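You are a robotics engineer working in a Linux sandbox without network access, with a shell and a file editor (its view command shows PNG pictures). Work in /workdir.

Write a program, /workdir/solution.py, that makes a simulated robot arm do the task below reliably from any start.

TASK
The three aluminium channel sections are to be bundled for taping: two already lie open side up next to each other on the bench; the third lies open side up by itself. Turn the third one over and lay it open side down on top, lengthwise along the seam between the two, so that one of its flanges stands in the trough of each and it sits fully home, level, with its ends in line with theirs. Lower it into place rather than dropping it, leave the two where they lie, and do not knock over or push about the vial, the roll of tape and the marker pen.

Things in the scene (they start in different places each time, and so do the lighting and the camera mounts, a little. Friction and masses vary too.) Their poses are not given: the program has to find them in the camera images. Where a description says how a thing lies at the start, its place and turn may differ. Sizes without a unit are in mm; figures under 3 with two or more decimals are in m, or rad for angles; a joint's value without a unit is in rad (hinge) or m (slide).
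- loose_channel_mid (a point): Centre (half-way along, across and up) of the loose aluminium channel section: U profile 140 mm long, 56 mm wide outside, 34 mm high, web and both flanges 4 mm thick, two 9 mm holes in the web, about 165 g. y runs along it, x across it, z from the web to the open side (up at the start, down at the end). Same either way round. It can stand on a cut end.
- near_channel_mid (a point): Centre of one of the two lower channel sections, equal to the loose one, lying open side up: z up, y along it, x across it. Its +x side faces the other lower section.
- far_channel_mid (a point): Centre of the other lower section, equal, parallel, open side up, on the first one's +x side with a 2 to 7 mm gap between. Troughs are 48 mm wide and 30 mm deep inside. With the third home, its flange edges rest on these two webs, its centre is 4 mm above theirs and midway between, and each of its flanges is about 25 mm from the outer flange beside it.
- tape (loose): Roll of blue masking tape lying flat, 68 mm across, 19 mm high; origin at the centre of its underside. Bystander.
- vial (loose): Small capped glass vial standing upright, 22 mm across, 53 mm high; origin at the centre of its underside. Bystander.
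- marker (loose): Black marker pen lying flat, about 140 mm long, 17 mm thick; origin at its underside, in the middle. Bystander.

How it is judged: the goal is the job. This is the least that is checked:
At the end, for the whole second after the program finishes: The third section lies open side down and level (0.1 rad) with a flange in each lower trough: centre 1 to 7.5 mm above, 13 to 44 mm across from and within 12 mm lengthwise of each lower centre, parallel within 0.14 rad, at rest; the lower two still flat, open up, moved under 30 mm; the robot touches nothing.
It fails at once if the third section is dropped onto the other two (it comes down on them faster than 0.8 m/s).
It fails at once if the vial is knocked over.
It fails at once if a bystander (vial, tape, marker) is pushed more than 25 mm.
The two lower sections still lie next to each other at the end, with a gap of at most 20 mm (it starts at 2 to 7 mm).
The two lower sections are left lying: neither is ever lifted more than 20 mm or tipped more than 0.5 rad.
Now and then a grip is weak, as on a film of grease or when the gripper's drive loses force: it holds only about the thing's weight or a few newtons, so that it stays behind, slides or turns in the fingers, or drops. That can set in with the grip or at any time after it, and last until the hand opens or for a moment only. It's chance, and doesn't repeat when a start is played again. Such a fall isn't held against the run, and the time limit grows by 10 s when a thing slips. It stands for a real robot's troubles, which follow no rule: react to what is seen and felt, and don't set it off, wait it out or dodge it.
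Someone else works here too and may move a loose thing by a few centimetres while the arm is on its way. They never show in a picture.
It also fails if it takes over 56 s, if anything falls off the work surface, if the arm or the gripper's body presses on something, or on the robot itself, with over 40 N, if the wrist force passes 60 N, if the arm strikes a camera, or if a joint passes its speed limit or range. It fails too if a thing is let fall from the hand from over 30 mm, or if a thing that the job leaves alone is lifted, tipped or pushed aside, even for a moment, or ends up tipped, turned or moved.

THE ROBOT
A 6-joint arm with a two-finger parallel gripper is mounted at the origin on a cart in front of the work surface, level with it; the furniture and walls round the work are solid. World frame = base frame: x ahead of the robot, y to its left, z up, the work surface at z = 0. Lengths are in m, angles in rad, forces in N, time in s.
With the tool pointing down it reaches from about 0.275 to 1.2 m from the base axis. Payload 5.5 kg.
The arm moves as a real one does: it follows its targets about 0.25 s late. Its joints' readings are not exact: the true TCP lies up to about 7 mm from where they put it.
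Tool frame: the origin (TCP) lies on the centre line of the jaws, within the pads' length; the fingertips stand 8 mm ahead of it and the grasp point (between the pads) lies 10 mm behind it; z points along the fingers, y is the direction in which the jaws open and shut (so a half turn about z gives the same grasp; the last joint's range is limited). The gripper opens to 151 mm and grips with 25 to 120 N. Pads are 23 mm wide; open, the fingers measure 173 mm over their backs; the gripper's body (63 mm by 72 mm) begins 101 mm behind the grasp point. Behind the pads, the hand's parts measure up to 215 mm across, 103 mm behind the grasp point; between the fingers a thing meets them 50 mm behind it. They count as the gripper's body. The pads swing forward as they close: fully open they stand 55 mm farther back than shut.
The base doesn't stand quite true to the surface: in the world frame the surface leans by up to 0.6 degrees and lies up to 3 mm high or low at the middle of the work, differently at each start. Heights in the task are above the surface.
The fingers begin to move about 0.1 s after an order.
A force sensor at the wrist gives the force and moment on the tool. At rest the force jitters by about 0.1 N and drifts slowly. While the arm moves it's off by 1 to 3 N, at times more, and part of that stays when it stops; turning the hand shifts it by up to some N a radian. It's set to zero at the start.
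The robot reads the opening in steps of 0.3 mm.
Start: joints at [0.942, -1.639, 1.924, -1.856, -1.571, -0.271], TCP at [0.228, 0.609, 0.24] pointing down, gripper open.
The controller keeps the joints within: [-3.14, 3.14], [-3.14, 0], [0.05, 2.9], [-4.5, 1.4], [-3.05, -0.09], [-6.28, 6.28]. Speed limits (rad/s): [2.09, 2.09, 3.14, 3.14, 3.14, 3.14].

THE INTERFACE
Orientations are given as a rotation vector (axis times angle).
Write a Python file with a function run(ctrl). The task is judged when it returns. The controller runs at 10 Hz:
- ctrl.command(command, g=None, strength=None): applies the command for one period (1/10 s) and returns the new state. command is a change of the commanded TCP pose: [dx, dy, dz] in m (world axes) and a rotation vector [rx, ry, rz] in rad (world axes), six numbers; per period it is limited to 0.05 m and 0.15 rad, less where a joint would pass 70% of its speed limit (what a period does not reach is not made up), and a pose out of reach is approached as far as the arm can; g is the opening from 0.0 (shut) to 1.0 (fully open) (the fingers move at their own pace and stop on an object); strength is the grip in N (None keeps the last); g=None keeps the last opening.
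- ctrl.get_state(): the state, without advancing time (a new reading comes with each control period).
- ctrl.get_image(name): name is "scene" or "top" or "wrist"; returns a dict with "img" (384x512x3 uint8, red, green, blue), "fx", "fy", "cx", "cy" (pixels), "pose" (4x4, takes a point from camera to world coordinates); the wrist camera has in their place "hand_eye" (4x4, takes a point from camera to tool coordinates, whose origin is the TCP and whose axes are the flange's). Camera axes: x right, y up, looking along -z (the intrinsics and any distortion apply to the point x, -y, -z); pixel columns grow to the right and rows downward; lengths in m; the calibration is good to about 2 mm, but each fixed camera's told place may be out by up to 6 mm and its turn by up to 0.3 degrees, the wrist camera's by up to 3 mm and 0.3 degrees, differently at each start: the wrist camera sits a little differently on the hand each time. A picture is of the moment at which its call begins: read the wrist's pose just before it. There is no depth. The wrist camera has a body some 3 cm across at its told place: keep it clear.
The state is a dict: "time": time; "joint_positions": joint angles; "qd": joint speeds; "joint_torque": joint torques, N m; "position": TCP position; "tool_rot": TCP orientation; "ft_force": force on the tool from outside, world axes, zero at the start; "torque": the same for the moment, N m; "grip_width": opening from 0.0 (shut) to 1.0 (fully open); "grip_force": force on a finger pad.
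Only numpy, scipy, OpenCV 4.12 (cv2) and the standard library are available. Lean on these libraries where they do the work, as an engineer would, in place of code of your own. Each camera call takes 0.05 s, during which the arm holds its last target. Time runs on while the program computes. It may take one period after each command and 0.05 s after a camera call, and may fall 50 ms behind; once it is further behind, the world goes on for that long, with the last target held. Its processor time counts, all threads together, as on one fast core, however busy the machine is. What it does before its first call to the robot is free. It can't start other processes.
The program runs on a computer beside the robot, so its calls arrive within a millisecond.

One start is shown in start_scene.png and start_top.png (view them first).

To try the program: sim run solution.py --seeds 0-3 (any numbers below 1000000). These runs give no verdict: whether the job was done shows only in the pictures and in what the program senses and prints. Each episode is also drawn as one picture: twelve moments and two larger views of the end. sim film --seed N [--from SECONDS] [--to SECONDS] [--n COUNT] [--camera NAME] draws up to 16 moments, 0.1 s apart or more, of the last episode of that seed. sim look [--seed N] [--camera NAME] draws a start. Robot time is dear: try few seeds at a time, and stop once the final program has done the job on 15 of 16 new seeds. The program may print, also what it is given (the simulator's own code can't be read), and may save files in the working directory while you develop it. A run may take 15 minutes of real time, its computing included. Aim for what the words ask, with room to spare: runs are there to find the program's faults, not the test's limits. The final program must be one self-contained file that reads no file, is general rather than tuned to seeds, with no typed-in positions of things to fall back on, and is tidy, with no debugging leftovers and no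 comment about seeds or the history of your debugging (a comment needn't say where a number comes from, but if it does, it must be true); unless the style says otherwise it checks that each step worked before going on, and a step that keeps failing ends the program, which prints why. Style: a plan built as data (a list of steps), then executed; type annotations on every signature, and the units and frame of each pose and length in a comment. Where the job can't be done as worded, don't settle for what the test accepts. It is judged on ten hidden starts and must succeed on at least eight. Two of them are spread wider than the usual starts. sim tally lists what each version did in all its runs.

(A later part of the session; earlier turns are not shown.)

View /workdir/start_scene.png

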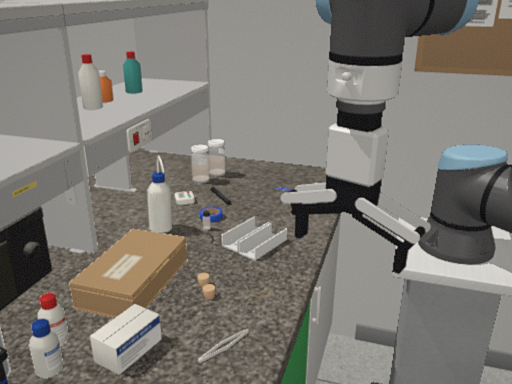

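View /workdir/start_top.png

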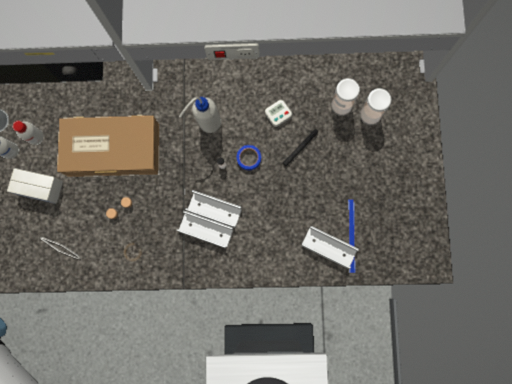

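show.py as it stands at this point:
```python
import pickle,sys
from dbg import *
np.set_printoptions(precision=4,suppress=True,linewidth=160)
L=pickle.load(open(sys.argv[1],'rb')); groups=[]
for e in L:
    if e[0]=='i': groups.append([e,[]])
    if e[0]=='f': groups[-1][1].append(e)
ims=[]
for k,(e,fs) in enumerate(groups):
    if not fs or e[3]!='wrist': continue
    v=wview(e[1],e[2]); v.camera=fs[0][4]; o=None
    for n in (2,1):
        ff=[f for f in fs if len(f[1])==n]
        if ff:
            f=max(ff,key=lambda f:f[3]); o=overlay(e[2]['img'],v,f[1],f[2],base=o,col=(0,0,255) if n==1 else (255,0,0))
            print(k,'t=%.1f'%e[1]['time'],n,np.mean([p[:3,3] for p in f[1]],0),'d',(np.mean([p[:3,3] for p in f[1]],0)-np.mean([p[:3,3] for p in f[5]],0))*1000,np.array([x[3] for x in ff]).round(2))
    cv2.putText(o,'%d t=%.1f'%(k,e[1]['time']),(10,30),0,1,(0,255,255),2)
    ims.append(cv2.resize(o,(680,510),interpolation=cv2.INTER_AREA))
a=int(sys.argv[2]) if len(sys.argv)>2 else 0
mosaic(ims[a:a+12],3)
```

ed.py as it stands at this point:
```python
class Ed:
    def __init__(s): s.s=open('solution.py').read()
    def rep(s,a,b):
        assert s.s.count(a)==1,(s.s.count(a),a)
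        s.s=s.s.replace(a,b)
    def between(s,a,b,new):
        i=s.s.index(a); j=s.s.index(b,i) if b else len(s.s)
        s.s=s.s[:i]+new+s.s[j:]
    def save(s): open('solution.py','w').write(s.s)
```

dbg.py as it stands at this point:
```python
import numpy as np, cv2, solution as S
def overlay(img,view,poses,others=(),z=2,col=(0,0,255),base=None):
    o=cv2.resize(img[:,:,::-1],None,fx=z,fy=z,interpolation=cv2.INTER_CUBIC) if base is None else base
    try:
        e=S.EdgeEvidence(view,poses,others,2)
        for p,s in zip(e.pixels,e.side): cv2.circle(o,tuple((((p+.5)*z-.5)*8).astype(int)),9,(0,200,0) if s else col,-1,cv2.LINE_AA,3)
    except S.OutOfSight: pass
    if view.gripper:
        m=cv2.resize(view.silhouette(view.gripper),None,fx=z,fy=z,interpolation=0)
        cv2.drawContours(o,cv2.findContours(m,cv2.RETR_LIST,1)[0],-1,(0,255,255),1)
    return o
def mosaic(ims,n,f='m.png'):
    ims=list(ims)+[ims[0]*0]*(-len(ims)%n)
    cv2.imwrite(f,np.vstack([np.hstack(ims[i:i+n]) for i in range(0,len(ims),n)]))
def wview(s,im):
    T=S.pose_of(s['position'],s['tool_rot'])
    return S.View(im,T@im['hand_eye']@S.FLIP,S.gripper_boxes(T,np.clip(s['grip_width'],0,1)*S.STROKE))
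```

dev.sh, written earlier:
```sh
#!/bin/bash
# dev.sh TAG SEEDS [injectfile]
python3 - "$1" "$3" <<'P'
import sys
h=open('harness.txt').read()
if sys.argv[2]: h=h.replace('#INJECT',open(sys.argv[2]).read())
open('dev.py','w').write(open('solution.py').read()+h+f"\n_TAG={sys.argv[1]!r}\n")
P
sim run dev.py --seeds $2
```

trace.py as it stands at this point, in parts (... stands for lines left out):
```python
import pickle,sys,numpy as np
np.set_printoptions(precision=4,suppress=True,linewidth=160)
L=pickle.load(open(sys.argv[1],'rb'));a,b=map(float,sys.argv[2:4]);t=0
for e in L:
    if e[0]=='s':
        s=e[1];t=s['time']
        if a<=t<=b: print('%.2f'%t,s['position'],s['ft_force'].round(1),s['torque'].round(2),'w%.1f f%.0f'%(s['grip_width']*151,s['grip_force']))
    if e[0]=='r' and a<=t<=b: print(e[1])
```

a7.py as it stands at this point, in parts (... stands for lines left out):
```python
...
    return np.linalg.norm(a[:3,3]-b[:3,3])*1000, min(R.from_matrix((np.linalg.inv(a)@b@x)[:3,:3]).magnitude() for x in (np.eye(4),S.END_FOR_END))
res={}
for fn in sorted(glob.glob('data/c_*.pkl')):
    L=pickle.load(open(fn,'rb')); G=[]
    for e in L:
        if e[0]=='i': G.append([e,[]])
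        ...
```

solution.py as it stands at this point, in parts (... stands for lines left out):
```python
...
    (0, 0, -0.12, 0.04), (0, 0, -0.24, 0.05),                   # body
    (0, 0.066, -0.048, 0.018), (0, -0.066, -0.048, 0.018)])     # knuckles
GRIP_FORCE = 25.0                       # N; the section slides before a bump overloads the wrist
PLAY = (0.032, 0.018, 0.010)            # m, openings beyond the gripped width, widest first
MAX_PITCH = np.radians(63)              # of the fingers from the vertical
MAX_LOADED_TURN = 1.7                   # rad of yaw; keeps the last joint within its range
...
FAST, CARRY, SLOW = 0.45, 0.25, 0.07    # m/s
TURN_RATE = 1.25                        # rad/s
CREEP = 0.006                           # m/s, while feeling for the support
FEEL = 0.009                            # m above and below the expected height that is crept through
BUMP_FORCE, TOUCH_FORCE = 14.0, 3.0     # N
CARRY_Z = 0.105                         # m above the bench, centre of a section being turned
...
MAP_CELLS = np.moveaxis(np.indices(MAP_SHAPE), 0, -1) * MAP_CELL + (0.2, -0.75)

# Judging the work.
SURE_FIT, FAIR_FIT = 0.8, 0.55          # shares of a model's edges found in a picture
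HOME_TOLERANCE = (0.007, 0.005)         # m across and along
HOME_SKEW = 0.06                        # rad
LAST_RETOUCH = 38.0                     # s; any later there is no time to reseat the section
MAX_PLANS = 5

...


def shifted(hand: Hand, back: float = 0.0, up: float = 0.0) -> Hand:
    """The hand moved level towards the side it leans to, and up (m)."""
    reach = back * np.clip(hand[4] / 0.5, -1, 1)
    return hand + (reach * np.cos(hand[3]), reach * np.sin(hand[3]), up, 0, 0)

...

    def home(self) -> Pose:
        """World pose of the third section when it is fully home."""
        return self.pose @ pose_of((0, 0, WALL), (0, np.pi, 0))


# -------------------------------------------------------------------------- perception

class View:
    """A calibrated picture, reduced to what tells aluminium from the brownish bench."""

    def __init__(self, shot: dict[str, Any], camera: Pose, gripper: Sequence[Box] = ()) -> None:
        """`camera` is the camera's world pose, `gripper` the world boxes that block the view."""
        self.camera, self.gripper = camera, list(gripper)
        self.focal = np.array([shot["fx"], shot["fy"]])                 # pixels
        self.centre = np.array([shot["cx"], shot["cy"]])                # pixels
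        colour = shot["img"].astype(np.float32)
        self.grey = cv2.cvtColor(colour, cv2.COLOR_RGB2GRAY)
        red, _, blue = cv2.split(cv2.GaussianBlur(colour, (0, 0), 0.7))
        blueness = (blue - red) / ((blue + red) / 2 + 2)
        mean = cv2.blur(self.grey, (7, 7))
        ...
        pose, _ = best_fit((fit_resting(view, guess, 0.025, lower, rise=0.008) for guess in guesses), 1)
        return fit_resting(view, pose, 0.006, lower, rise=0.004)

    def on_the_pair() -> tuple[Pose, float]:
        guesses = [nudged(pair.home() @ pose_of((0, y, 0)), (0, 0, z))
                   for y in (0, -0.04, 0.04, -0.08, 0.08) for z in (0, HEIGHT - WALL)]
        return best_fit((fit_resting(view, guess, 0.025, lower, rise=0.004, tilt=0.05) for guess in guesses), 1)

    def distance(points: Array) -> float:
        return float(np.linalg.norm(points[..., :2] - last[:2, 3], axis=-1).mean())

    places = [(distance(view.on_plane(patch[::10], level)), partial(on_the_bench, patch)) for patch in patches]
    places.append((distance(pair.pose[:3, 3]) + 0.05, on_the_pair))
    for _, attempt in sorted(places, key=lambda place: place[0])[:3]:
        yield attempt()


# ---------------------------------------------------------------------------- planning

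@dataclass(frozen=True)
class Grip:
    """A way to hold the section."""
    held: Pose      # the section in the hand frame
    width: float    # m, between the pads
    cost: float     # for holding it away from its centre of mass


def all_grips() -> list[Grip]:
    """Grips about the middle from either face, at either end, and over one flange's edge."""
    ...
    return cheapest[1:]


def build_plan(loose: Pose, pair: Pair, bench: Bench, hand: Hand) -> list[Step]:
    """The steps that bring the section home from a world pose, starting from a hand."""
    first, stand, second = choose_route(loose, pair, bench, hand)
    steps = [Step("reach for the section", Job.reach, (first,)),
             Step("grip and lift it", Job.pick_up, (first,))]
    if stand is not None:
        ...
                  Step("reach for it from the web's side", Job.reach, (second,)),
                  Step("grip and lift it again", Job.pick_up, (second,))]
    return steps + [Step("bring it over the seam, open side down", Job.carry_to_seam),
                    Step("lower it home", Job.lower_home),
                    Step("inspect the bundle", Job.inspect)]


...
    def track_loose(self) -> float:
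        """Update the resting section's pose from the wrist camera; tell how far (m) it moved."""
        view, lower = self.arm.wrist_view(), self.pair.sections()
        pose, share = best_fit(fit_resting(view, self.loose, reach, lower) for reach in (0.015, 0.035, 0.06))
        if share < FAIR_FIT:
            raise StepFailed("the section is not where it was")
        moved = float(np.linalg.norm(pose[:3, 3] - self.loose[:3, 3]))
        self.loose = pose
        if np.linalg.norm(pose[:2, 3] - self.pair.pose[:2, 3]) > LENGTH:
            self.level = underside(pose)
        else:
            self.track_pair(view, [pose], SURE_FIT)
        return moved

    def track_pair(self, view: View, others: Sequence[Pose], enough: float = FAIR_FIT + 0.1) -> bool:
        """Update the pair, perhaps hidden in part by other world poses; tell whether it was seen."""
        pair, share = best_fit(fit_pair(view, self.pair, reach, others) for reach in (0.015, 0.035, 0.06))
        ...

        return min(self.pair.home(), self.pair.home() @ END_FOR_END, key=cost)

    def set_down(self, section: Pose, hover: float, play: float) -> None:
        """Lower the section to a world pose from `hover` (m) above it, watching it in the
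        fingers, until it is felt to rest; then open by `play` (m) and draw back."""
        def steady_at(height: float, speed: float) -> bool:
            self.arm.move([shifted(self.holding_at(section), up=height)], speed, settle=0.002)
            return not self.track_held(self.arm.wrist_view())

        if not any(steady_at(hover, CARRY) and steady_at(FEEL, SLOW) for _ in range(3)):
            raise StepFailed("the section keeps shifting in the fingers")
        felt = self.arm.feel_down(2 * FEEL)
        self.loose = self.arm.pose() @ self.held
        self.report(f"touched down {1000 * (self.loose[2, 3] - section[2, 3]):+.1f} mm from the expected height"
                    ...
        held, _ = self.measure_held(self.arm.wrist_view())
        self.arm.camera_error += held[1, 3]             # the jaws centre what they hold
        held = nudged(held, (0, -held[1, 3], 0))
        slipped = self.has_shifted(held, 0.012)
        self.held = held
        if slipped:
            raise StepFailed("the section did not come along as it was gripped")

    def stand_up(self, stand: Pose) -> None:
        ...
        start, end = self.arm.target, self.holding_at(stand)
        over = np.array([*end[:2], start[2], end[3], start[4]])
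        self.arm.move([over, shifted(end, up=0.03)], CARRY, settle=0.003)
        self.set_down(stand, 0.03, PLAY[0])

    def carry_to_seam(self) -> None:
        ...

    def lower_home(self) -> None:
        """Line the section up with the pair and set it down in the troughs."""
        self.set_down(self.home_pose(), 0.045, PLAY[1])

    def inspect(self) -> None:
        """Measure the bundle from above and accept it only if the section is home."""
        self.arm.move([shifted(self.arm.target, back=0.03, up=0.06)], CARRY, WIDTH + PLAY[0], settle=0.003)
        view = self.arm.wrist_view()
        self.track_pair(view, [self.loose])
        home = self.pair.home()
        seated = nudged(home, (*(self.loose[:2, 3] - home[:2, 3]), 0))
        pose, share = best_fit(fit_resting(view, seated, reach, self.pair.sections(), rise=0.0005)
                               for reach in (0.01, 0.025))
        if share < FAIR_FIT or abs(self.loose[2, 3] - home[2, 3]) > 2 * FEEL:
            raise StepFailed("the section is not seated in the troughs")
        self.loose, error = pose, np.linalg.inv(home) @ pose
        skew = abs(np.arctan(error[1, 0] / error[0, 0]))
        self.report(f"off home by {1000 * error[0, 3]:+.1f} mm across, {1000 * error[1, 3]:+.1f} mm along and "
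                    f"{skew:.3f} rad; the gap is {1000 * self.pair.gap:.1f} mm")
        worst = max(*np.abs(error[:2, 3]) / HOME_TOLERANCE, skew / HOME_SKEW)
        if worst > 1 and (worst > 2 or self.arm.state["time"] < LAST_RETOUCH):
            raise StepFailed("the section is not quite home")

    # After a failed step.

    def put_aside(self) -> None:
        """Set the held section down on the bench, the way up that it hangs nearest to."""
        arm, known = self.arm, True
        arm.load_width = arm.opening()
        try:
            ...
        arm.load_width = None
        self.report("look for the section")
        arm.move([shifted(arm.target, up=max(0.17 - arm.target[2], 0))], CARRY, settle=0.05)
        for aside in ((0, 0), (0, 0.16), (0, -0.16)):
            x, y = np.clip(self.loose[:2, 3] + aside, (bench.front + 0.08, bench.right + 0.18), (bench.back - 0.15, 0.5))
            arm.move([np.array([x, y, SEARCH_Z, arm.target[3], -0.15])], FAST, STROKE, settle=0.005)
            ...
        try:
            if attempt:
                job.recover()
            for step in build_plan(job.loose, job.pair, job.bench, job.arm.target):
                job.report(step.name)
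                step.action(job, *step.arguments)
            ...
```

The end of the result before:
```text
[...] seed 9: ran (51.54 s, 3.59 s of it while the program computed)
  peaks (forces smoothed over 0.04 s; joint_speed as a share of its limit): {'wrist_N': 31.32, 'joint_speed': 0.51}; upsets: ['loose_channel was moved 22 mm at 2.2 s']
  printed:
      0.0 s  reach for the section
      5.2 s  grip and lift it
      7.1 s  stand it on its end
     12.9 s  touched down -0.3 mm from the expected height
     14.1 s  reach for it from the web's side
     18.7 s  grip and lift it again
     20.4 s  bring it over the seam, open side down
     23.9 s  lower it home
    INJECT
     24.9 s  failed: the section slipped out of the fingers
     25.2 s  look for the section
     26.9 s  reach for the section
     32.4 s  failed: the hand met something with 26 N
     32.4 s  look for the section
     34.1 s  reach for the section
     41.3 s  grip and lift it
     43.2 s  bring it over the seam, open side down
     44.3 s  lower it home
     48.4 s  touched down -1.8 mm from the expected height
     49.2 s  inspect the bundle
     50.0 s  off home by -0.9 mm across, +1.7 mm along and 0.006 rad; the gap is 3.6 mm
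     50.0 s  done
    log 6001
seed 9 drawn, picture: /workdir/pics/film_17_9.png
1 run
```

```bash
cd /workdir; ls data; sim film --seed 8 --from 22 --to 34.7 --n 16 --camera wrist; python3 show.py data/C_6001.pkl 7; python3 trace.py data/C_6001.pkl 31.5 33; python3 trace.py data/C_6001.pkl 23.8 25.3
```

View /workdir/pics/film_16_8.png

View /workdir/m.png

```text
A_6769.pkl
A_9503.pkl
B_7708.pkl
C_6001.pkl
a_492.175.pkl
b_492.175.pkl
c_0567.pkl
c_0676.pkl
c_2370.pkl
c_2673.pkl
c_3715.pkl
probe.pkl
picture: /workdir/pics/part_0_8.png
1 t=2.7 1 [ 0.3974 -0.1772  0.022 ] d [-21.2333 -12.7881   4.9641] [0.98]
2 t=3.6 1 [ 0.3973 -0.178   0.0214] d [-0.0249 -0.7645 -0.5987] [0.98]
3 t=7.1 1 [ 0.3991 -0.1791  0.1049] d [ 1.4324 -1.1472 -0.6535] [0.86]
4 t=9.9 1 [ 0.5    -0.0499  0.1039] d [ 0.0946  0.0336 -0.3358] [0.83]
5 t=10.8 1 [ 0.5    -0.05    0.0839] d [ 0.0604 -0.1008 -0.6439] [0.83]
6 t=16.0 1 [ 0.5014 -0.0455  0.0742] d [1.2798 4.5049 0.1706] [0.99]
7 t=16.8 1 [ 0.5015 -0.0452  0.0745] d [0.0598 0.354  0.3164] [0.96]
8 t=20.4 1 [ 0.5016 -0.0472  0.1059] d [ 0.0802 -2.107  -1.0769] [0.91]
10 t=23.9 2 [0.5674 0.2378 0.0204] d [-3.5679 -2.2842  3.532 ] [1.]
11 t=26.9 2 [0.5669 0.2406 0.0274] d [-0.4967  2.8764  6.9952] [0.74 0.75 0.77]
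11 t=26.9 1 [0.5676 0.2399 0.022 ] d [ 0.1988  2.1723 -2.3843] [0.66 0.55 0.37 0.6  0.19 0.14 0.09 0.11 0.05 0.05 0.13 0.17 0.15 0.12 0.04 0.44 0.59 0.37 0.04 0.06 0.2  0.09 0.59]
12 t=29.5 2 [0.5673 0.2379 0.0224] d [-0.0999  0.1732  2.0413] [0.81]
12 t=29.5 1 [0.5446 0.2156 0.0425] d [-23.0316 -24.3725  20.4658] [0.41 0.6  0.6 ]
13 t=30.6 2 [0.5671 0.2378 0.0218] d [-0.1739 -0.1369 -0.6386] [0.65 0.65 0.68]
13 t=30.6 1 [0.5393 0.215  0.0377] d [-5.3362 -0.6045 -4.7619] [0.55 0.57 0.57]
14 t=34.1 2 [0.5671 0.24   0.0254] d [-0.2668  2.0582  2.9551] [0.72 0.74 0.72]
14 t=34.1 1 [0.5711 0.2201 0.027 ] d [-1.5933 21.8168  0.581 ] [0.12 0.01 0.13 0.15 0.04 0.5  0.53 0.37 0.04 0.04 0.18 0.12 0.52 0.57 0.47 0.87 0.5  0.73 0.36 0.07 0.04 0.09 0.04]
15 t=36.4 2 [0.5675 0.2404 0.0226] d [0.1949 2.4493 0.2266] [0.99]
15 t=36.4 1 [0.5718 0.2197 0.0238] d [ 0.6625 -0.4054 -3.1912] [0.98]
16 t=37.4 2 [0.5675 0.2401 0.0221] d [-0.0353 -0.2577 -0.4944] [0.98]
16 t=37.4 1 [0.572  0.2195 0.0243] d [ 0.201  -0.2575  0.5162] [0.95]
17 t=43.2 1 [0.572  0.2191 0.1051] d [-0.2048 -0.4252 -1.0485] [0.99]
19 t=44.3 2 [0.5679 0.2403 0.0218] d [ 0.3738  0.1996 -0.3757] [0.9]
22 t=50.0 2 [0.5675 0.2403 0.0236] d [-0.3159 -0.0849  1.814 ] [0.92]
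22 t=50.0 1 [0.5682 0.2421 0.0279] d [0.0354 1.7142 0.2713] [0.97]
31.56 [0.539  0.2205 0.0587] [ 0.  -0.1 -0.5] [-1.56 -0.21  0.02] w88.0 f0
31.66 [0.5386 0.2215 0.0563] [-0.2  0.9 -0.5] [-1.56 -0.21  0.01] w88.0 f0
31.76 [0.5384 0.2219 0.0536] [-0.9  0.6 -0.2] [-1.56 -0.21  0.01] w88.0 f0
31.86 [0.5383 0.2222 0.0506] [-0.6 -0.2 -0.6] [-1.56 -0.22  0.02] w88.0 f0
31.96 [0.5383 0.2223 0.0473] [ 0.2 -0.1 -0.2] [-1.57 -0.23  0.01] w88.0 f0
32.06 [0.5382 0.2223 0.0441] [ 0.6  0.2 -0.3] [-1.58 -0.22  0.01] w88.0 f0
32.16 [0.5382 0.2224 0.0412] [-0.4  0.2 -0.1] [-1.45 -0.23  0.03] w88.0 f0
32.26 [0.5391 0.2226 0.04  ] [-5.6 -1.1 25.5] [2.9  1.   0.96] w88.0 f13
32.36 [0.5399 0.2227 0.0398] [-6.2 -0.7 29.9] [3.94 1.2  1.15] w88.0 f15
failed: the hand met something with 26 N
look for the section
32.46 [0.5394 0.2225 0.0409] [ 0.8 -0.1  1.7] [-1.13 -0.61 -0.18] w88.0 f1
32.56 [0.5382 0.2224 0.0447] [-1.1  0.4 -1.1] [-1.66 -0.22  0.02] w88.0 f0
32.66 [0.5382 0.2224 0.0539] [-0.3 -0.3 -2.1] [-1.67 -0.23  0.02] w88.0 f0
32.76 [0.5385 0.2224 0.069 ] [ 0.7 -0.9 -2.4] [-1.65 -0.24  0.02] w88.0 f0
32.86 [0.5389 0.2222 0.0886] [ 2.6  0.6 -0.3] [-1.59 -0.23  0.01] w88.0 f0
32.96 [0.5393 0.2222 0.1096] [-0.6 -0.9  1.3] [-1.53 -0.23  0.01] w88.0 f0
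23.82 [0.5771 0.1911 0.0901] [-0.7  0.3 -2.6] [-2.43 -0.41 -0.01] w55.3 f27
23.92 [0.5776 0.1928 0.0896] [-0.4  0.1 -2.2] [-2.46 -0.41 -0.  ] w55.3 f27
lower it home
24.07 [0.5779 0.194  0.0892] [-0.2 -1.1 -2.3] [-2.53 -0.42  0.02] w55.3 f27
24.17 [0.5775 0.197  0.0883] [-0.2 -1.4 -2.1] [-2.59 -0.43  0.01] w55.3 f27
24.27 [0.5761 0.2044 0.0858] [ 0.9 -0.6 -2.3] [-2.59 -0.42  0.02] w55.3 f27
24.37 [0.5735 0.2159 0.0818] [-0.1 -0.8 -3.5] [-2.47 -0.39  0.01] w55.3 f27
24.47 [0.5708 0.2277 0.0779] [ 0.8  0.1 -1.4] [-1.93 -0.28  0.01] w62.0 f0
24.57 [0.5687 0.2364 0.075 ] [ 0.7  0.9 -1.6] [-1.93 -0.27  0.03] w62.0 f0
24.67 [0.5674 0.2414 0.0734] [-0.3 -0.1 -0.3] [-1.97 -0.27  0.02] w47.8 f0
24.77 [0.5668 0.2439 0.0726] [-0.1  0.3 -0.2] [-1.99 -0.28  0.02] w31.6 f0
24.87 [0.5665 0.2451 0.0722] [-0.2  0.4 -0.5] [-1.98 -0.27  0.01] w15.6 f0
failed: the section slipped out of the fingers
24.97 [0.5666 0.245  0.0722] [-0.6 -0.  -0.1] [-2.   -0.28  0.01] w0.8 f0
25.07 [0.5667 0.2446 0.0724] [-0.4 -0.1 -0.3] [-2.   -0.29  0.  ] w0.0 f0
25.17 [0.5668 0.2443 0.0725] [-0.4  0.  -0.2] [-2.   -0.29 -0.  ] w0.0 f0
look for the section
25.27 [0.5667 0.2442 0.0728] [-0.5 -0.2 -1.2] [-2.06 -0.29  0.01] w-0.0 f0
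```

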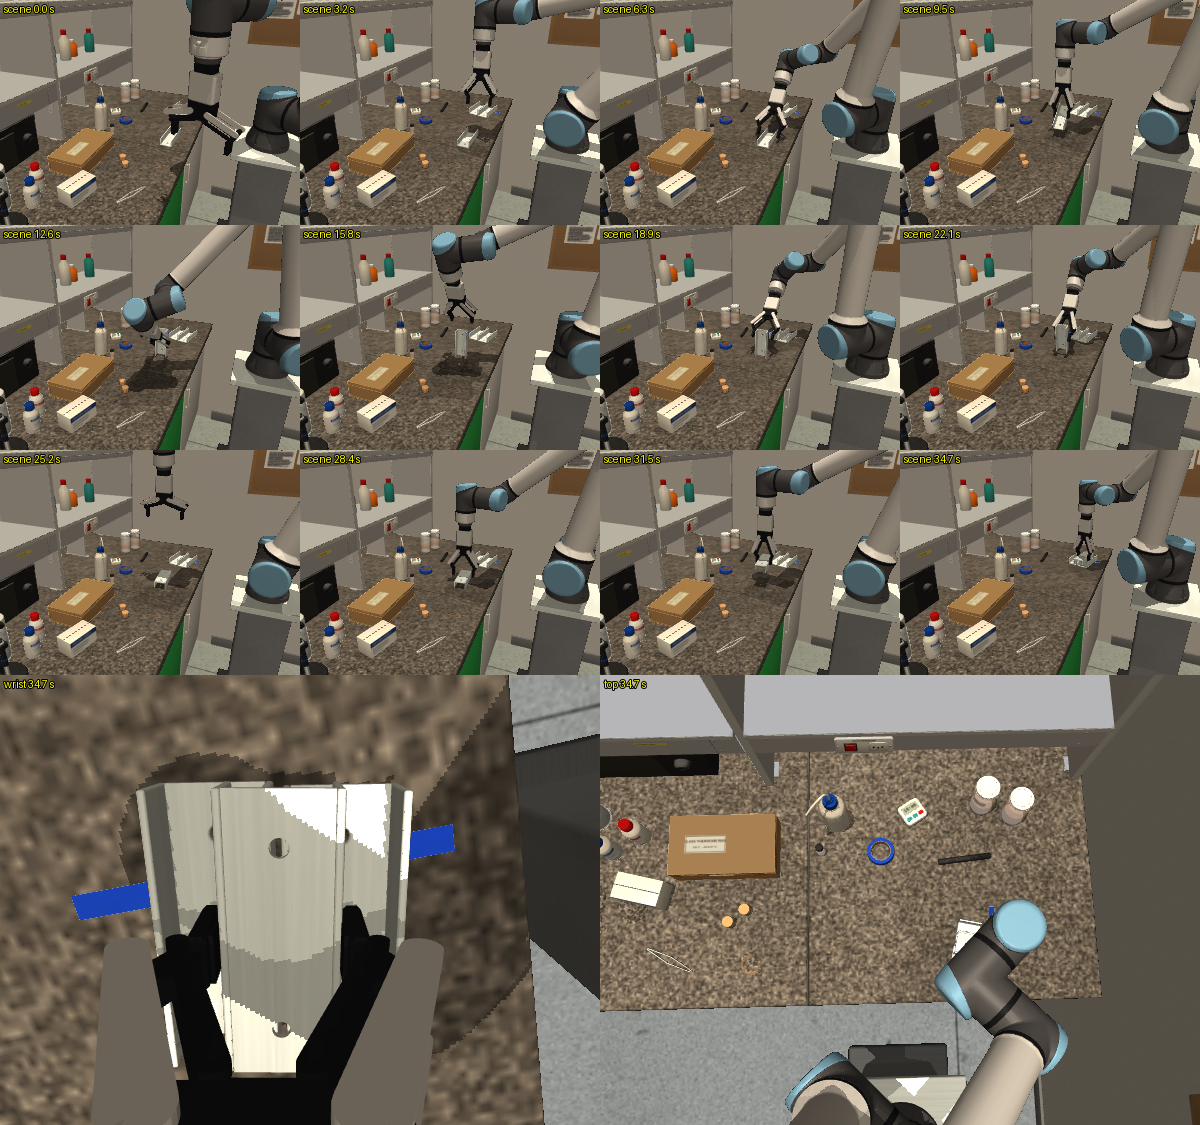

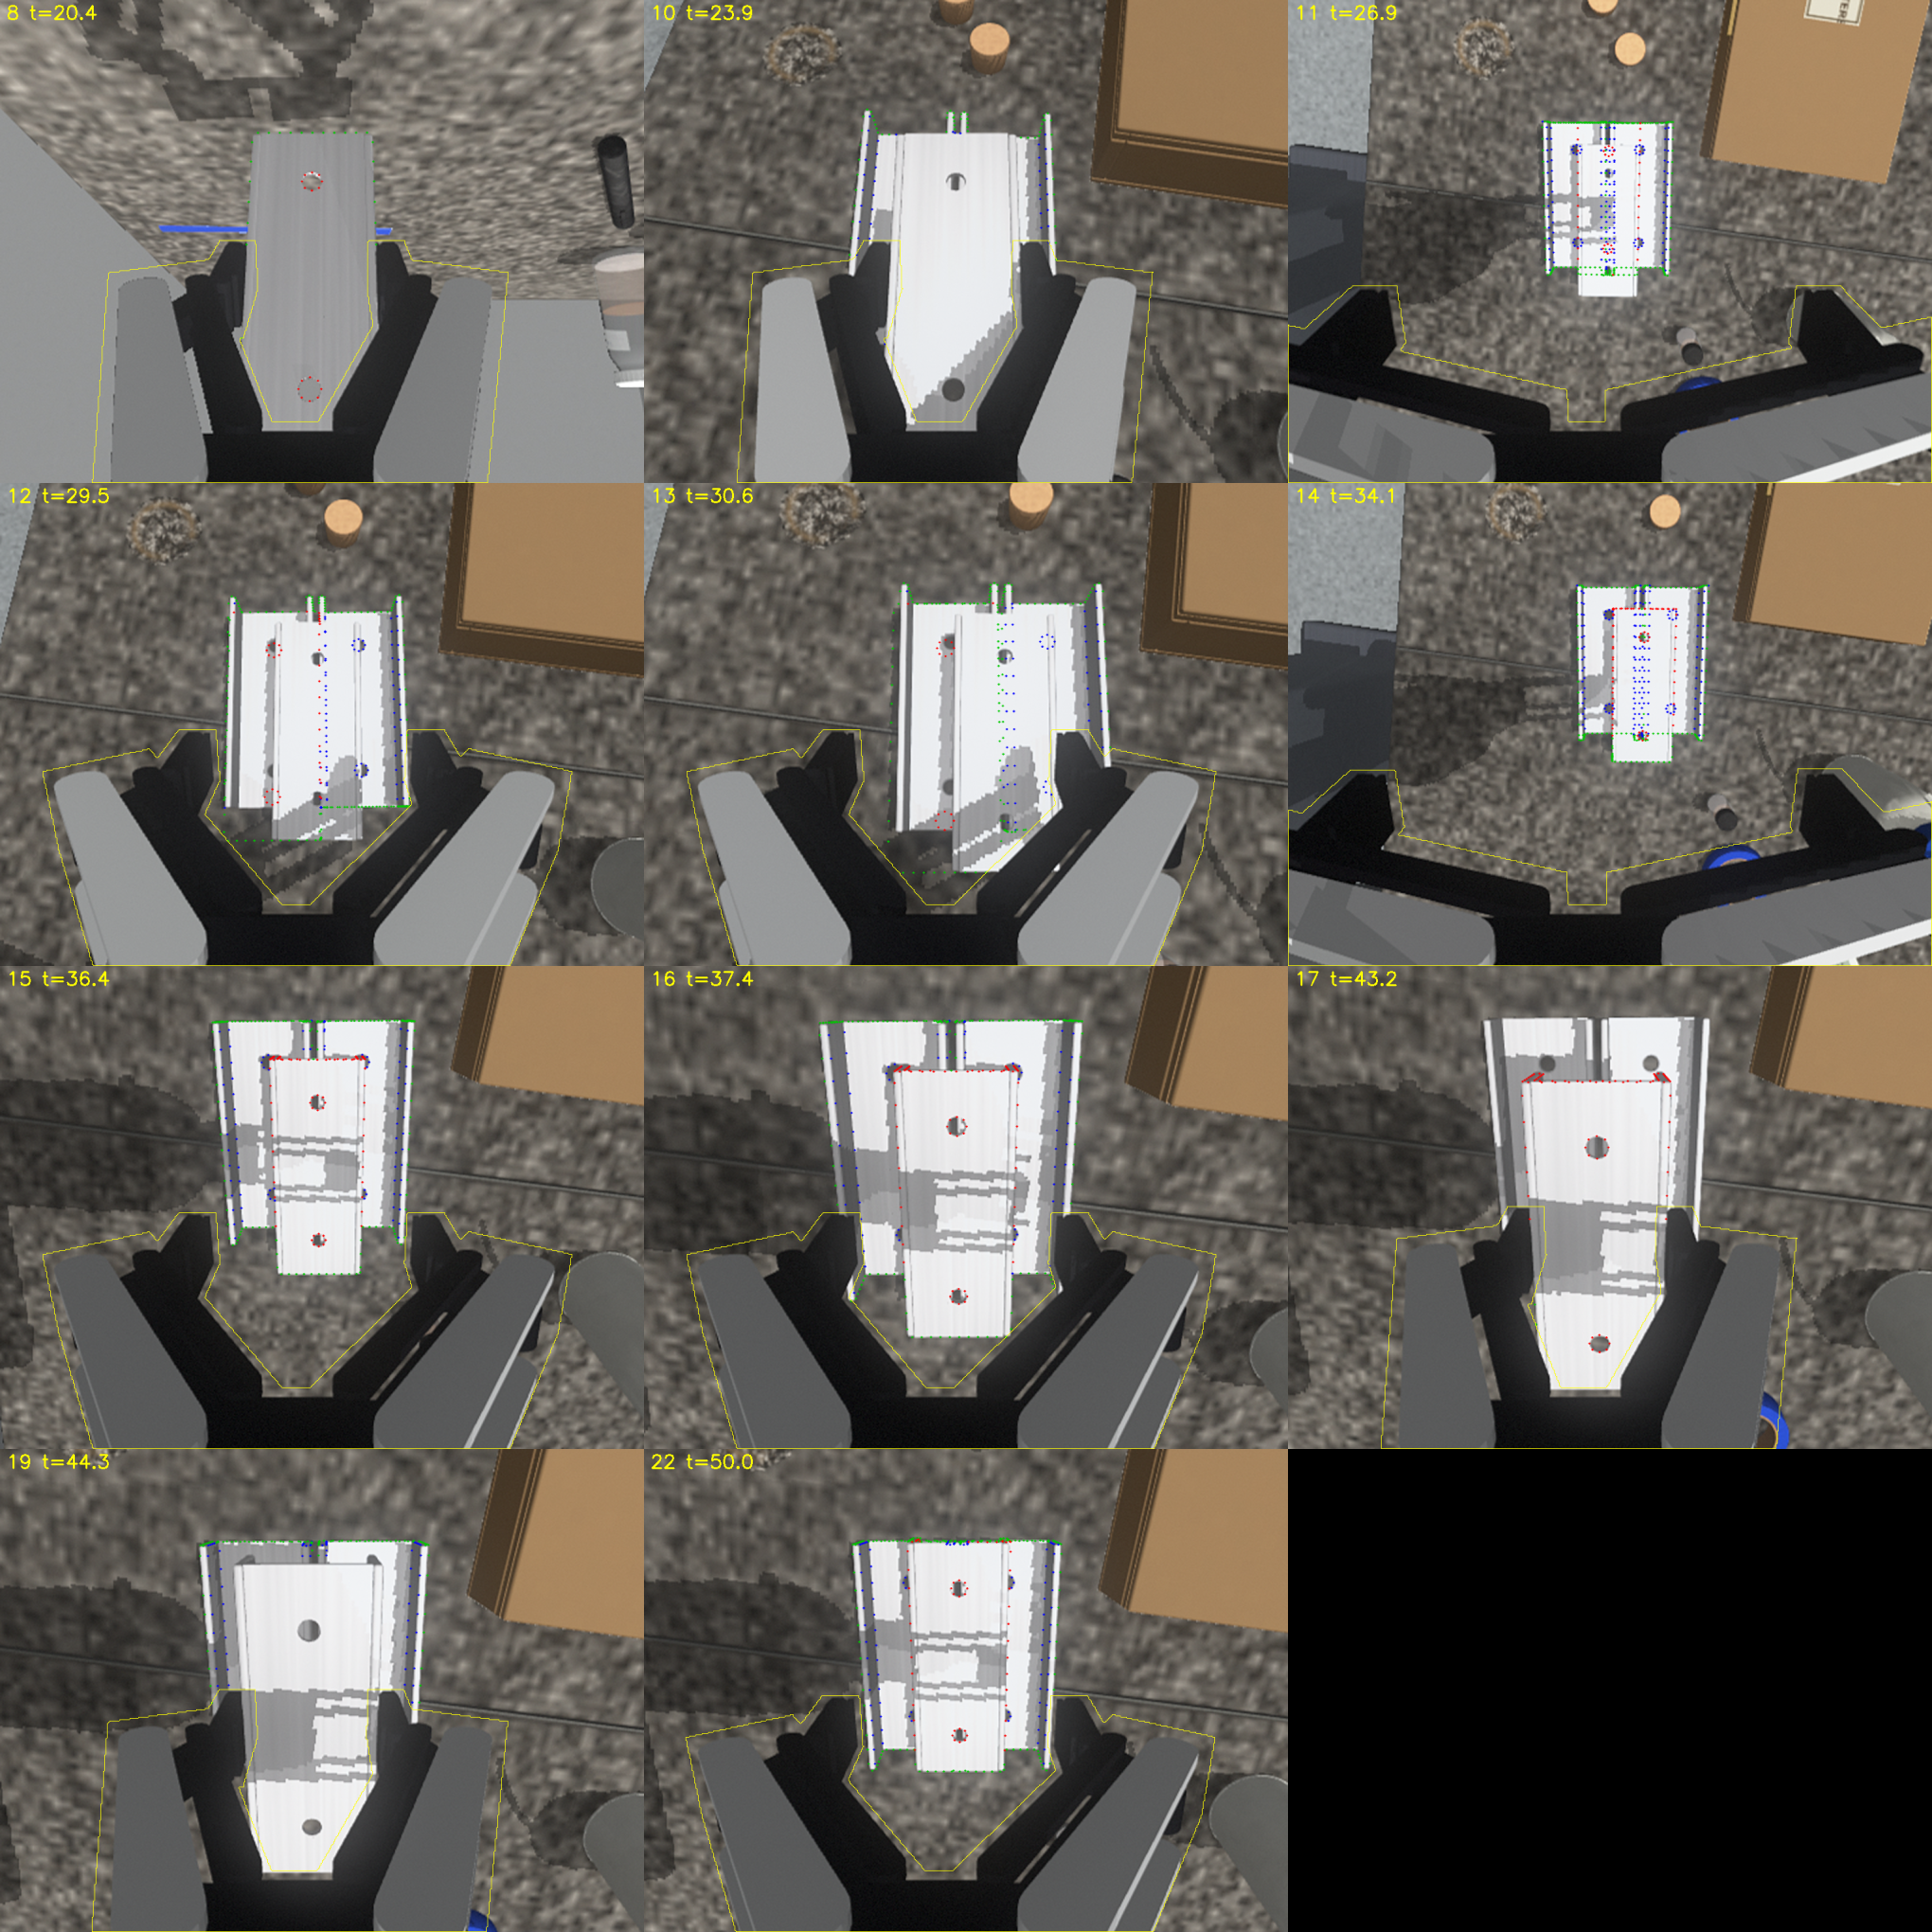

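```bash
cd /workdir; python3 - <<'E'
from ed import Ed
e=Ed()
e.rep("FEEL = 0.009 ","FEEL = 0.011 ")
e.rep("PLAY = (0.032, 0.018, 0.010)            #","PLAY = (0.032, 0.018, 0.011, 0.007)     #")
e.rep("SURE_FIT, FAIR_FIT = 0.8, 0.55          #","SURE_FIT, GOOD_FIT, FAIR_FIT = 0.8, 0.68, 0.55      #")
e.rep("FAIR_FIT + 0.1) -> bool","GOOD_FIT) -> bool")
e.rep("HOME_TOLERANCE = (0.007, 0.005) ","HOME_TOLERANCE = (0.008, 0.005) ")
e.rep("LAST_RETOUCH = 38.0","LAST_RETOUCH = 36.0")
e.rep('''    """The hand moved level towards the side it leans to, and up (m)."""
    reach = back * np.clip(hand[4] / 0.5, -1, 1)''','''    """The hand moved up, and back towards the side it leans to (m). An upright hand goes back
    away from the camera's side."""
    reach = back if hand[4] > 0.2 else -back''')
e.rep("> 600]","> 150]")
e.rep('''        return self.pose @ pose_of((0, 0, WALL), (0, np.pi, 0))
''','''        return self.pose @ pose_of((0, 0, WALL), (0, np.pi, 0))

    def offset(self, third: Pose) -> Array:
        """How far a section's world pose is from home: across, along (m) and skew (rad)."""
        error = np.linalg.inv(self.home()) @ third
        return np.array([error[0, 3], error[1, 3], wrap(2 * np.arctan2(error[1, 0], error[0, 0])) / 2])

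    def misfit(self, third: Pose) -> float:
        """The worst of a section's offsets in units of its tolerance; infinite unless it is seated."""
        seated = third[2, 2] < -0.99 and abs(third[2, 3] - self.home()[2, 3]) < 1.5 * FEEL
        return float(np.max(np.abs(self.offset(third)) / HOME_TOLERANCE)) if seated else np.inf

    def is_near(self, section: Pose) -> bool:
        """Whether a section at a world pose may be on or against the pair."""
        return np.linalg.norm(section[:2, 3] - self.pose[:2, 3]) < LENGTH
''')
e.between("HOME_TOLERANCE =","LAST_RETOUCH","HOME_TOLERANCE = (0.008, 0.005, 0.06)   # across, along (m) and skew (rad)\n")
e.between("    def on_the_pair()","# ---------------------------------------------------------------------------- planning",'''    def on_the_pair() -> tuple[Pose, float]:
        home = pair.home()
        guesses = [home]
        for patch in patches:           # an end that sticks out tells where the rest lies
            points = view.on_plane(patch, home[2, 3] + HEIGHT / 2)[:, :2] - home[:2, 3]
            middle = points.mean(axis=0)
            if np.linalg.norm(points, axis=1).min() < 0.11 and len(guesses) < 5:
                for axis in (home[:2, 1] * np.sign(home[:2, 1] @ middle), middle / np.linalg.norm(middle)):
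                    centre = middle + axis * (np.max((points - middle) @ axis) - LENGTH / 2)
                    turn = np.arctan2(axis[1], axis[0]) - np.arctan2(home[1, 1], home[0, 1])
                    guesses.append(nudged(home, (*centre, 0), (0, 0, turn)))
        pose, _ = best_fit((fit_resting(view, nudged(guess, (0, 0, z)), 0.012, lower, rise=0.003, tilt=tilt)
                            for z, tilt in ((0, 0.02), (HEIGHT - WALL, 0.1)) for guess in guesses), 0.9)
        return fit_resting(view, pose, 0.005, lower, rise=0.002, tilt=0.02)

    def distance(patch: Array) -> float:
        return float(np.linalg.norm(view.on_plane(patch, level)[:, :2] - last[:2, 3], axis=1).mean())

    attempts = [partial(on_the_bench, patch) for patch in sorted(patches, key=distance) if len(patch) > 800][:2]
    attempts.insert(0 if pair.is_near(last) else 1, on_the_pair)
    return (attempt() for attempt in attempts)


''')
e.rep('''        pose, share = best_fit(fit_resting(view, self.loose, reach, lower) for reach in (0.015, 0.035, 0.06))
        if share < FAIR_FIT:''','''        near_pair = self.pair.is_near(self.loose)       # where its edges are easily confused with theirs
        pose, share = best_fit(fit_resting(view, self.loose, reach, lower)
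                               for reach in ((0.01,) if near_pair else (0.015, 0.035, 0.06)))
        if share < (GOOD_FIT if near_pair else FAIR_FIT):''')
e.rep('''        if np.linalg.norm(pose[:2, 3] - self.pair.pose[:2, 3]) > LENGTH:
            self.level = underside(pose)
        else:
            self.track_pair(view, [pose], SURE_FIT)
''','''        if near_pair:
            self.track_pair(view, [pose], SURE_FIT)
        else:
            self.level = underside(pose)
''')
e.rep('''    def set_down(self, section: Pose, hover: float, play: float) -> None:
        """Lower the section to a world pose from `hover` (m) above it, watching it in the
        fingers, until it is felt to rest; then open by `play` (m) and draw back."""
''','''    def set_down(self, section: Pose, hover: float, doubt: float, play: float) -> None:
        """Lower the section to a world pose from `hover` (m) above it, watching it in the fingers.
        Creep from `doubt` (m) above until it is felt to rest; then open by `play` (m) and draw back."""
''')
e.rep("steady_at(FEEL, SLOW)","steady_at(doubt, SLOW)")
e.rep("self.arm.feel_down(2 * FEEL)","self.arm.feel_down(doubt + FEEL)")
e.rep("self.set_down(stand, 0.03, PLAY[0])","self.set_down(stand, 0.03, FEEL, PLAY[0])")
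e.rep("        self.set_down(self.home_pose(), 0.045, PLAY[1])","        doubt = FEEL + max(self.level - underside(self.pair.pose) - 0.003, 0)\n        self.set_down(self.home_pose(), 0.045, doubt, PLAY[1])")
e.rep('''        slipped = self.has_shifted(held, 0.012)
        self.held = held
''','''        slipped = self.has_shifted(held, 0.012)
        agreed = nudged(grip.held, (held[:3, 3] - grip.held[:3, 3]) / 2)
        self.held = held if self.has_shifted(held, 0.005) else agreed
''')
e.between("    def inspect(","    # After a failed step.",'''    def inspect(self) -> None:
        """Measure the bundle from above and accept it only if the section is home."""
        above = np.array([*self.loose[:3, 3], *self.arm.target[3:]])
        self.arm.move([shifted(above, back=0.05, up=0.11)], CARRY, WIDTH + PLAY[0], settle=0.003)
        view = self.arm.wrist_view()
        self.track_pair(view, [self.loose])
        home = self.pair.home()
        seated = nudged(home, (*(self.loose[:2, 3] - home[:2, 3]), 0))
        pose, share = best_fit(fit_resting(view, seated, reach, self.pair.sections(), rise=0.0005)
                               for reach in (0.01, 0.025))
        if share < FAIR_FIT or self.pair.misfit(self.loose) == np.inf:
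            raise StepFailed("the section is not seated in the troughs")
        self.loose = pose
        across, along, skew = self.pair.offset(pose)
        self.report(f"off home by {1000 * across:+.1f} mm across, {1000 * along:+.1f} mm along and "
                    f"{skew:+.3f} rad; the gap is {1000 * self.pair.gap:.1f} mm")
        if not self.is_home():
            raise StepFailed("the section is not quite home")

    def is_home(self) -> bool:
        """Whether the section is within tolerance, or within twice that when it is too late to reseat it."""
        return self.pair.misfit(self.loose) <= (1 if self.arm.state["time"] < LAST_RETOUCH else 2)

''')
e.rep('''def build_plan(loose: Pose, pair: Pair, bench: Bench, hand: Hand) -> list[Step]:
    """The steps that bring the section home from a world pose, starting from a hand."""
    first, stand, second = choose_route(loose, pair, bench, hand)
''','''def build_plan(job: Job) -> list[Step]:
    """The steps that bring the section home from how it lies now."""
    inspection = Step("inspect the bundle", Job.inspect)
    if job.is_home():
        return [inspection]
    first, stand, second = choose_route(job.loose, job.pair, job.bench, job.arm.target)
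''')
e.rep('''Job.lower_home),
                    Step("inspect the bundle", Job.inspect)]''','''Job.lower_home), inspection]''')
e.rep("build_plan(job.loose, job.pair, job.bench, job.arm.target)","build_plan(job)")
e.between("        for aside in ((0, 0)","def run(",'''
        def look(aside: float) -> tuple[Pose, float]:
            x, y = np.clip(self.loose[:2, 3] + (0, aside), (bench.front + 0.08, bench.right + 0.18),
                           (bench.back - 0.15, np.inf))
            arm.move([np.array([x, y, SEARCH_Z, arm.target[3], -0.15])], FAST, STROKE, settle=0.005)
            view = arm.wrist_view()
            self.track_pair(view, [], SURE_FIT)
            return best_fit(search_loose(view, bench, self.pair, self.loose, self.level))

        pose, share = best_fit((look(aside) for aside in (0, 0.12, -0.12)), GOOD_FIT + 0.05)
        if share < FAIR_FIT:
            raise StepFailed("the section is nowhere to be seen")
        self.loose = pose


''')
e.save()
h=open('harness.txt').read()
h=h.replace("_LOG=[];","""class _L:
    f=None
    def append(s,e):
        if s.f is None:
            key='%04d'%(int(abs(e[2]['pose'][0,3])*1e6)%10000); print('log',key); s.f=open('data/%s_%s.pkl'%(_TAG,key),'wb')
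        _pk.dump(e,s.f); s.f.flush()
_LOG=_L();""")
h=h[:h.index("    key='%04d'%(int(abs(_LOG")]
open('harness.txt','w').write(h)
open('dbg.py','a').write('''
import pickle
def load(fn):
    f=open(fn,'rb');L=[]
    while 1:
        try: e=pickle.load(f)
        except Exception: return L
        if isinstance(e,list): return e
        L.append(e)
''')
E
sed -i "s/pickle.load(open(sys.argv\[1\],'rb'))/load(sys.argv[1])/" show.py trace.py; sed -i '1a from dbg import load' trace.py; sed -i "s/pickle.load(open(fn,'rb'))/load(fn)/" a7.py
cat > inj_F.txt <<'E'
_pick=Job.pick_up
def _p(self,grip):
    _pick(self,grip); c=self.arm.ctrl
    if not c.fired:
        c.fired=True; a=self.arm; print('INJECT roll')
        a.move([np.array([*a.target[:4],-0.1*0+a.target[4]])],CARRY)
        ax=(a.pose()@self.held)[:3,1]; ax=ax*np.sign(ax[1])
        for i in range(10): a.state=c.command([0,0,-.0015,*(ax*.11)])
        for i in range(4): a.state=c.command([0]*6)
        for i in range(3): a.state=c.command([0]*6,.55)
        for i in range(4): a.state=c.command([0,0,.03,0,0,0],.55)
        for i in range(10): a.state=c.command([0,0,(.015-.12)/10*0+.0015,*(-ax*.11)],0.0)
        for i in range(4): a.state=c.command([0]*6)
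        a.commanded=nudged(a.commanded,(0,0,.12)); a.target=a.target+(0,0,.12,0,0); a.load_width=None
        raise StepFailed('injected')
Job.pick_up=_p
E
./dev.sh B 8 inj_B.txt;  ./dev.sh C 9,10 inj_C.txt; ./dev.sh D 11 inj_D.txt; ./dev.sh E 12 inj_E.txt; ./dev.sh F 13 inj_F.txt
```

```text
seed 8: ran (41.33 s, 1.13 s of it while the program computed)
  peaks (forces smoothed over 0.04 s; joint_speed as a share of its limit): {'wrist_N': 13.79, 'joint_speed': 0.61}; upsets: ['loose_channel was moved 16 mm at 3.3 s']
  printed:
    log 2838
      0.0 s  reach for the section
      6.7 s  grip and lift it
      8.6 s  stand it on its end
     14.5 s  touched down -0.6 mm from the expected height
     15.7 s  reach for it from the web's side
     20.4 s  grip and lift it again
     22.1 s  bring it over the seam, open side down
    INJECT
     23.8 s  failed: the section slipped out of the fingers
     24.1 s  look for the section
     25.5 s  reach for the section
     29.7 s  grip and lift it
     31.6 s  bring it over the seam, open side down
     33.6 s  lower it home
     38.1 s  touched down -0.8 mm from the expected height
     38.9 s  inspect the bundle
     39.8 s  off home by +0.2 mm across, +0.1 mm along and -0.008 rad; the gap is 4.1 mm
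     39.8 s  done
seed 8 drawn, picture: /workdir/pics/film_18_8.png
1 run
seed 9: ran (44.58 s, 0.88 s of it while the program computed)
  peaks (forces smoothed over 0.04 s; joint_speed as a share of its limit): {'wrist_N': 18.44, 'joint_speed': 0.51}; upsets: ['loose_channel was moved 22 mm at 2.1 s']
  printed:
    log 6001
      0.0 s  reach for the section
      5.1 s  grip and lift it
      7.0 s  stand it on its end
     13.1 s  touched down -0.2 mm from the expected height
     14.3 s  reach for it from the web's side
     18.9 s  grip and lift it again
     20.6 s  bring it over the seam, open side down
     22.5 s  the section has shifted in the fingers
     24.1 s  lower it home
    INJECT
     25.1 s  failed: the section slipped out of the fingers
     25.4 s  look for the section
     27.0 s  reach for the section
     33.8 s  grip and lift it
     35.7 s  bring it over the seam, open side down
     36.8 s  lower it home
     41.4 s  touched down -0.7 mm from the expected height
     42.2 s  inspect the bundle
     43.1 s  off home by -0.9 mm across, +0.1 mm along and +0.000 rad; the gap is 4.4 mm
     43.1 s  done
seed 10: ran (46.16 s, 0.96 s of it while the program computed)
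  peaks (forces smoothed over 0.04 s; joint_speed as a share of its limit): {'wrist_N': 16.4, 'joint_speed': 0.52}
  printed:
    log 1166
      0.0 s  reach for the section
      7.0 s  grip and lift it
      8.9 s  stand it on its end
     14.7 s  touched down -1.1 mm from the expected height
     15.9 s  reach for it from the web's side
     20.5 s  grip and lift it again
     22.2 s  bring it over the seam, open side down
     25.5 s  lower it home
    INJECT
     26.5 s  failed: the section slipped out of the fingers
     26.8 s  look for the section
     28.5 s  reach for the section
     35.3 s  grip and lift it
     37.2 s  bring it over the seam, open side down
     38.4 s  lower it home
     43.0 s  touched down -1.1 mm from the expected height
     43.8 s  inspect the bundle
     44.6 s  off home by +0.1 mm across, +0.0 mm along and -0.002 rad; the gap is 6.3 mm
     44.6 s  done
seed 9 drawn, picture: /workdir/pics/film_20_9.png
seed 10 drawn, picture: /workdir/pics/film_20_10.png
2 run
seed 11: ran (45.02 s, 0.77 s of it while the program computed)
  peaks (forces smoothed over 0.04 s; joint_speed as a share of its limit): {'wrist_N': 13.2, 'joint_speed': 0.69}
  printed:
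    log 4980
      0.0 s  reach for the section
      7.8 s  grip and lift it
      9.7 s  stand it on its end
     15.6 s  touched down -1.0 mm from the expected height
     16.8 s  reach for it from the web's side
     21.4 s  grip and lift it again
    INJECT
     23.1 s  failed: the section did not come along as it was gripped
     23.5 s  set the section down
     25.5 s  look for the section
     27.2 s  reach for the section
     31.8 s  grip and lift it
     33.5 s  bring it over the seam, open side down
     37.3 s  lower it home
     41.8 s  touched down -0.8 mm from the expected height
     42.6 s  inspect the bundle
     43.5 s  off home by -0.0 mm across, -0.8 mm along and +0.003 rad; the gap is 4.8 mm
     43.5 s  done
seed 11 drawn, picture: /workdir/pics/film_21_11.png
1 run
seed 12: ran (30.83 s, 0.33 s of it while the program computed)
  peaks (forces smoothed over 0.04 s; joint_speed as a share of its limit): {'wrist_N': 18.18, 'joint_speed': 0.53}
  printed:
    log 4862
      0.0 s  reach for the section
      5.1 s  grip and lift it
      7.0 s  stand it on its end
    INJECT
     12.5 s  touched down +2.3 mm from the expected height
     13.7 s  reach for it from the web's side
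     18.3 s  grip and lift it again
     20.0 s  bring it over the seam, open side down
     23.2 s  lower it home
     27.6 s  touched down -0.2 mm from the expected height
     28.4 s  inspect the bundle
     29.3 s  off home by -1.4 mm across, +0.0 mm along and +0.017 rad; the gap is 5.9 mm
     29.3 s  done
seed 12 drawn, picture: /workdir/pics/film_22_12.png
1 run
seed 13: ran (43.76 s, 1.16 s of it while the program computed)
  peaks (forces smoothed over 0.04 s; joint_speed as a share of its limit): {'wrist_N': 25.01, 'joint_speed': 0.56}; upsets: ['loose_channel was moved 32 mm at 1.9 s']
  printed:
    log 0815
      0.0 s  reach for the section
      5.2 s  grip and lift it
    INJECT roll
     11.0 s  failed: injected
     11.3 s  look for the section
     13.0 s  reach for the section
     17.6 s  grip and lift it
     19.5 s  stand it on its end
     25.3 s  touched down +0.6 mm from the expected height
     26.5 s  reach for it from the web's side
     31.1 s  grip and lift it again
     32.8 s  bring it over the seam, open side down
     36.0 s  lower it home
     40.5 s  touched down -0.7 mm from the expected height
     41.4 s  inspect the bundle
     42.2 s  off home by -0.3 mm across, +0.5 mm along and +0.011 rad; the gap is 6.4 mm
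     42.2 s  done
seed 13 drawn, picture: /workdir/pics/film_23_13.png
1 run
```

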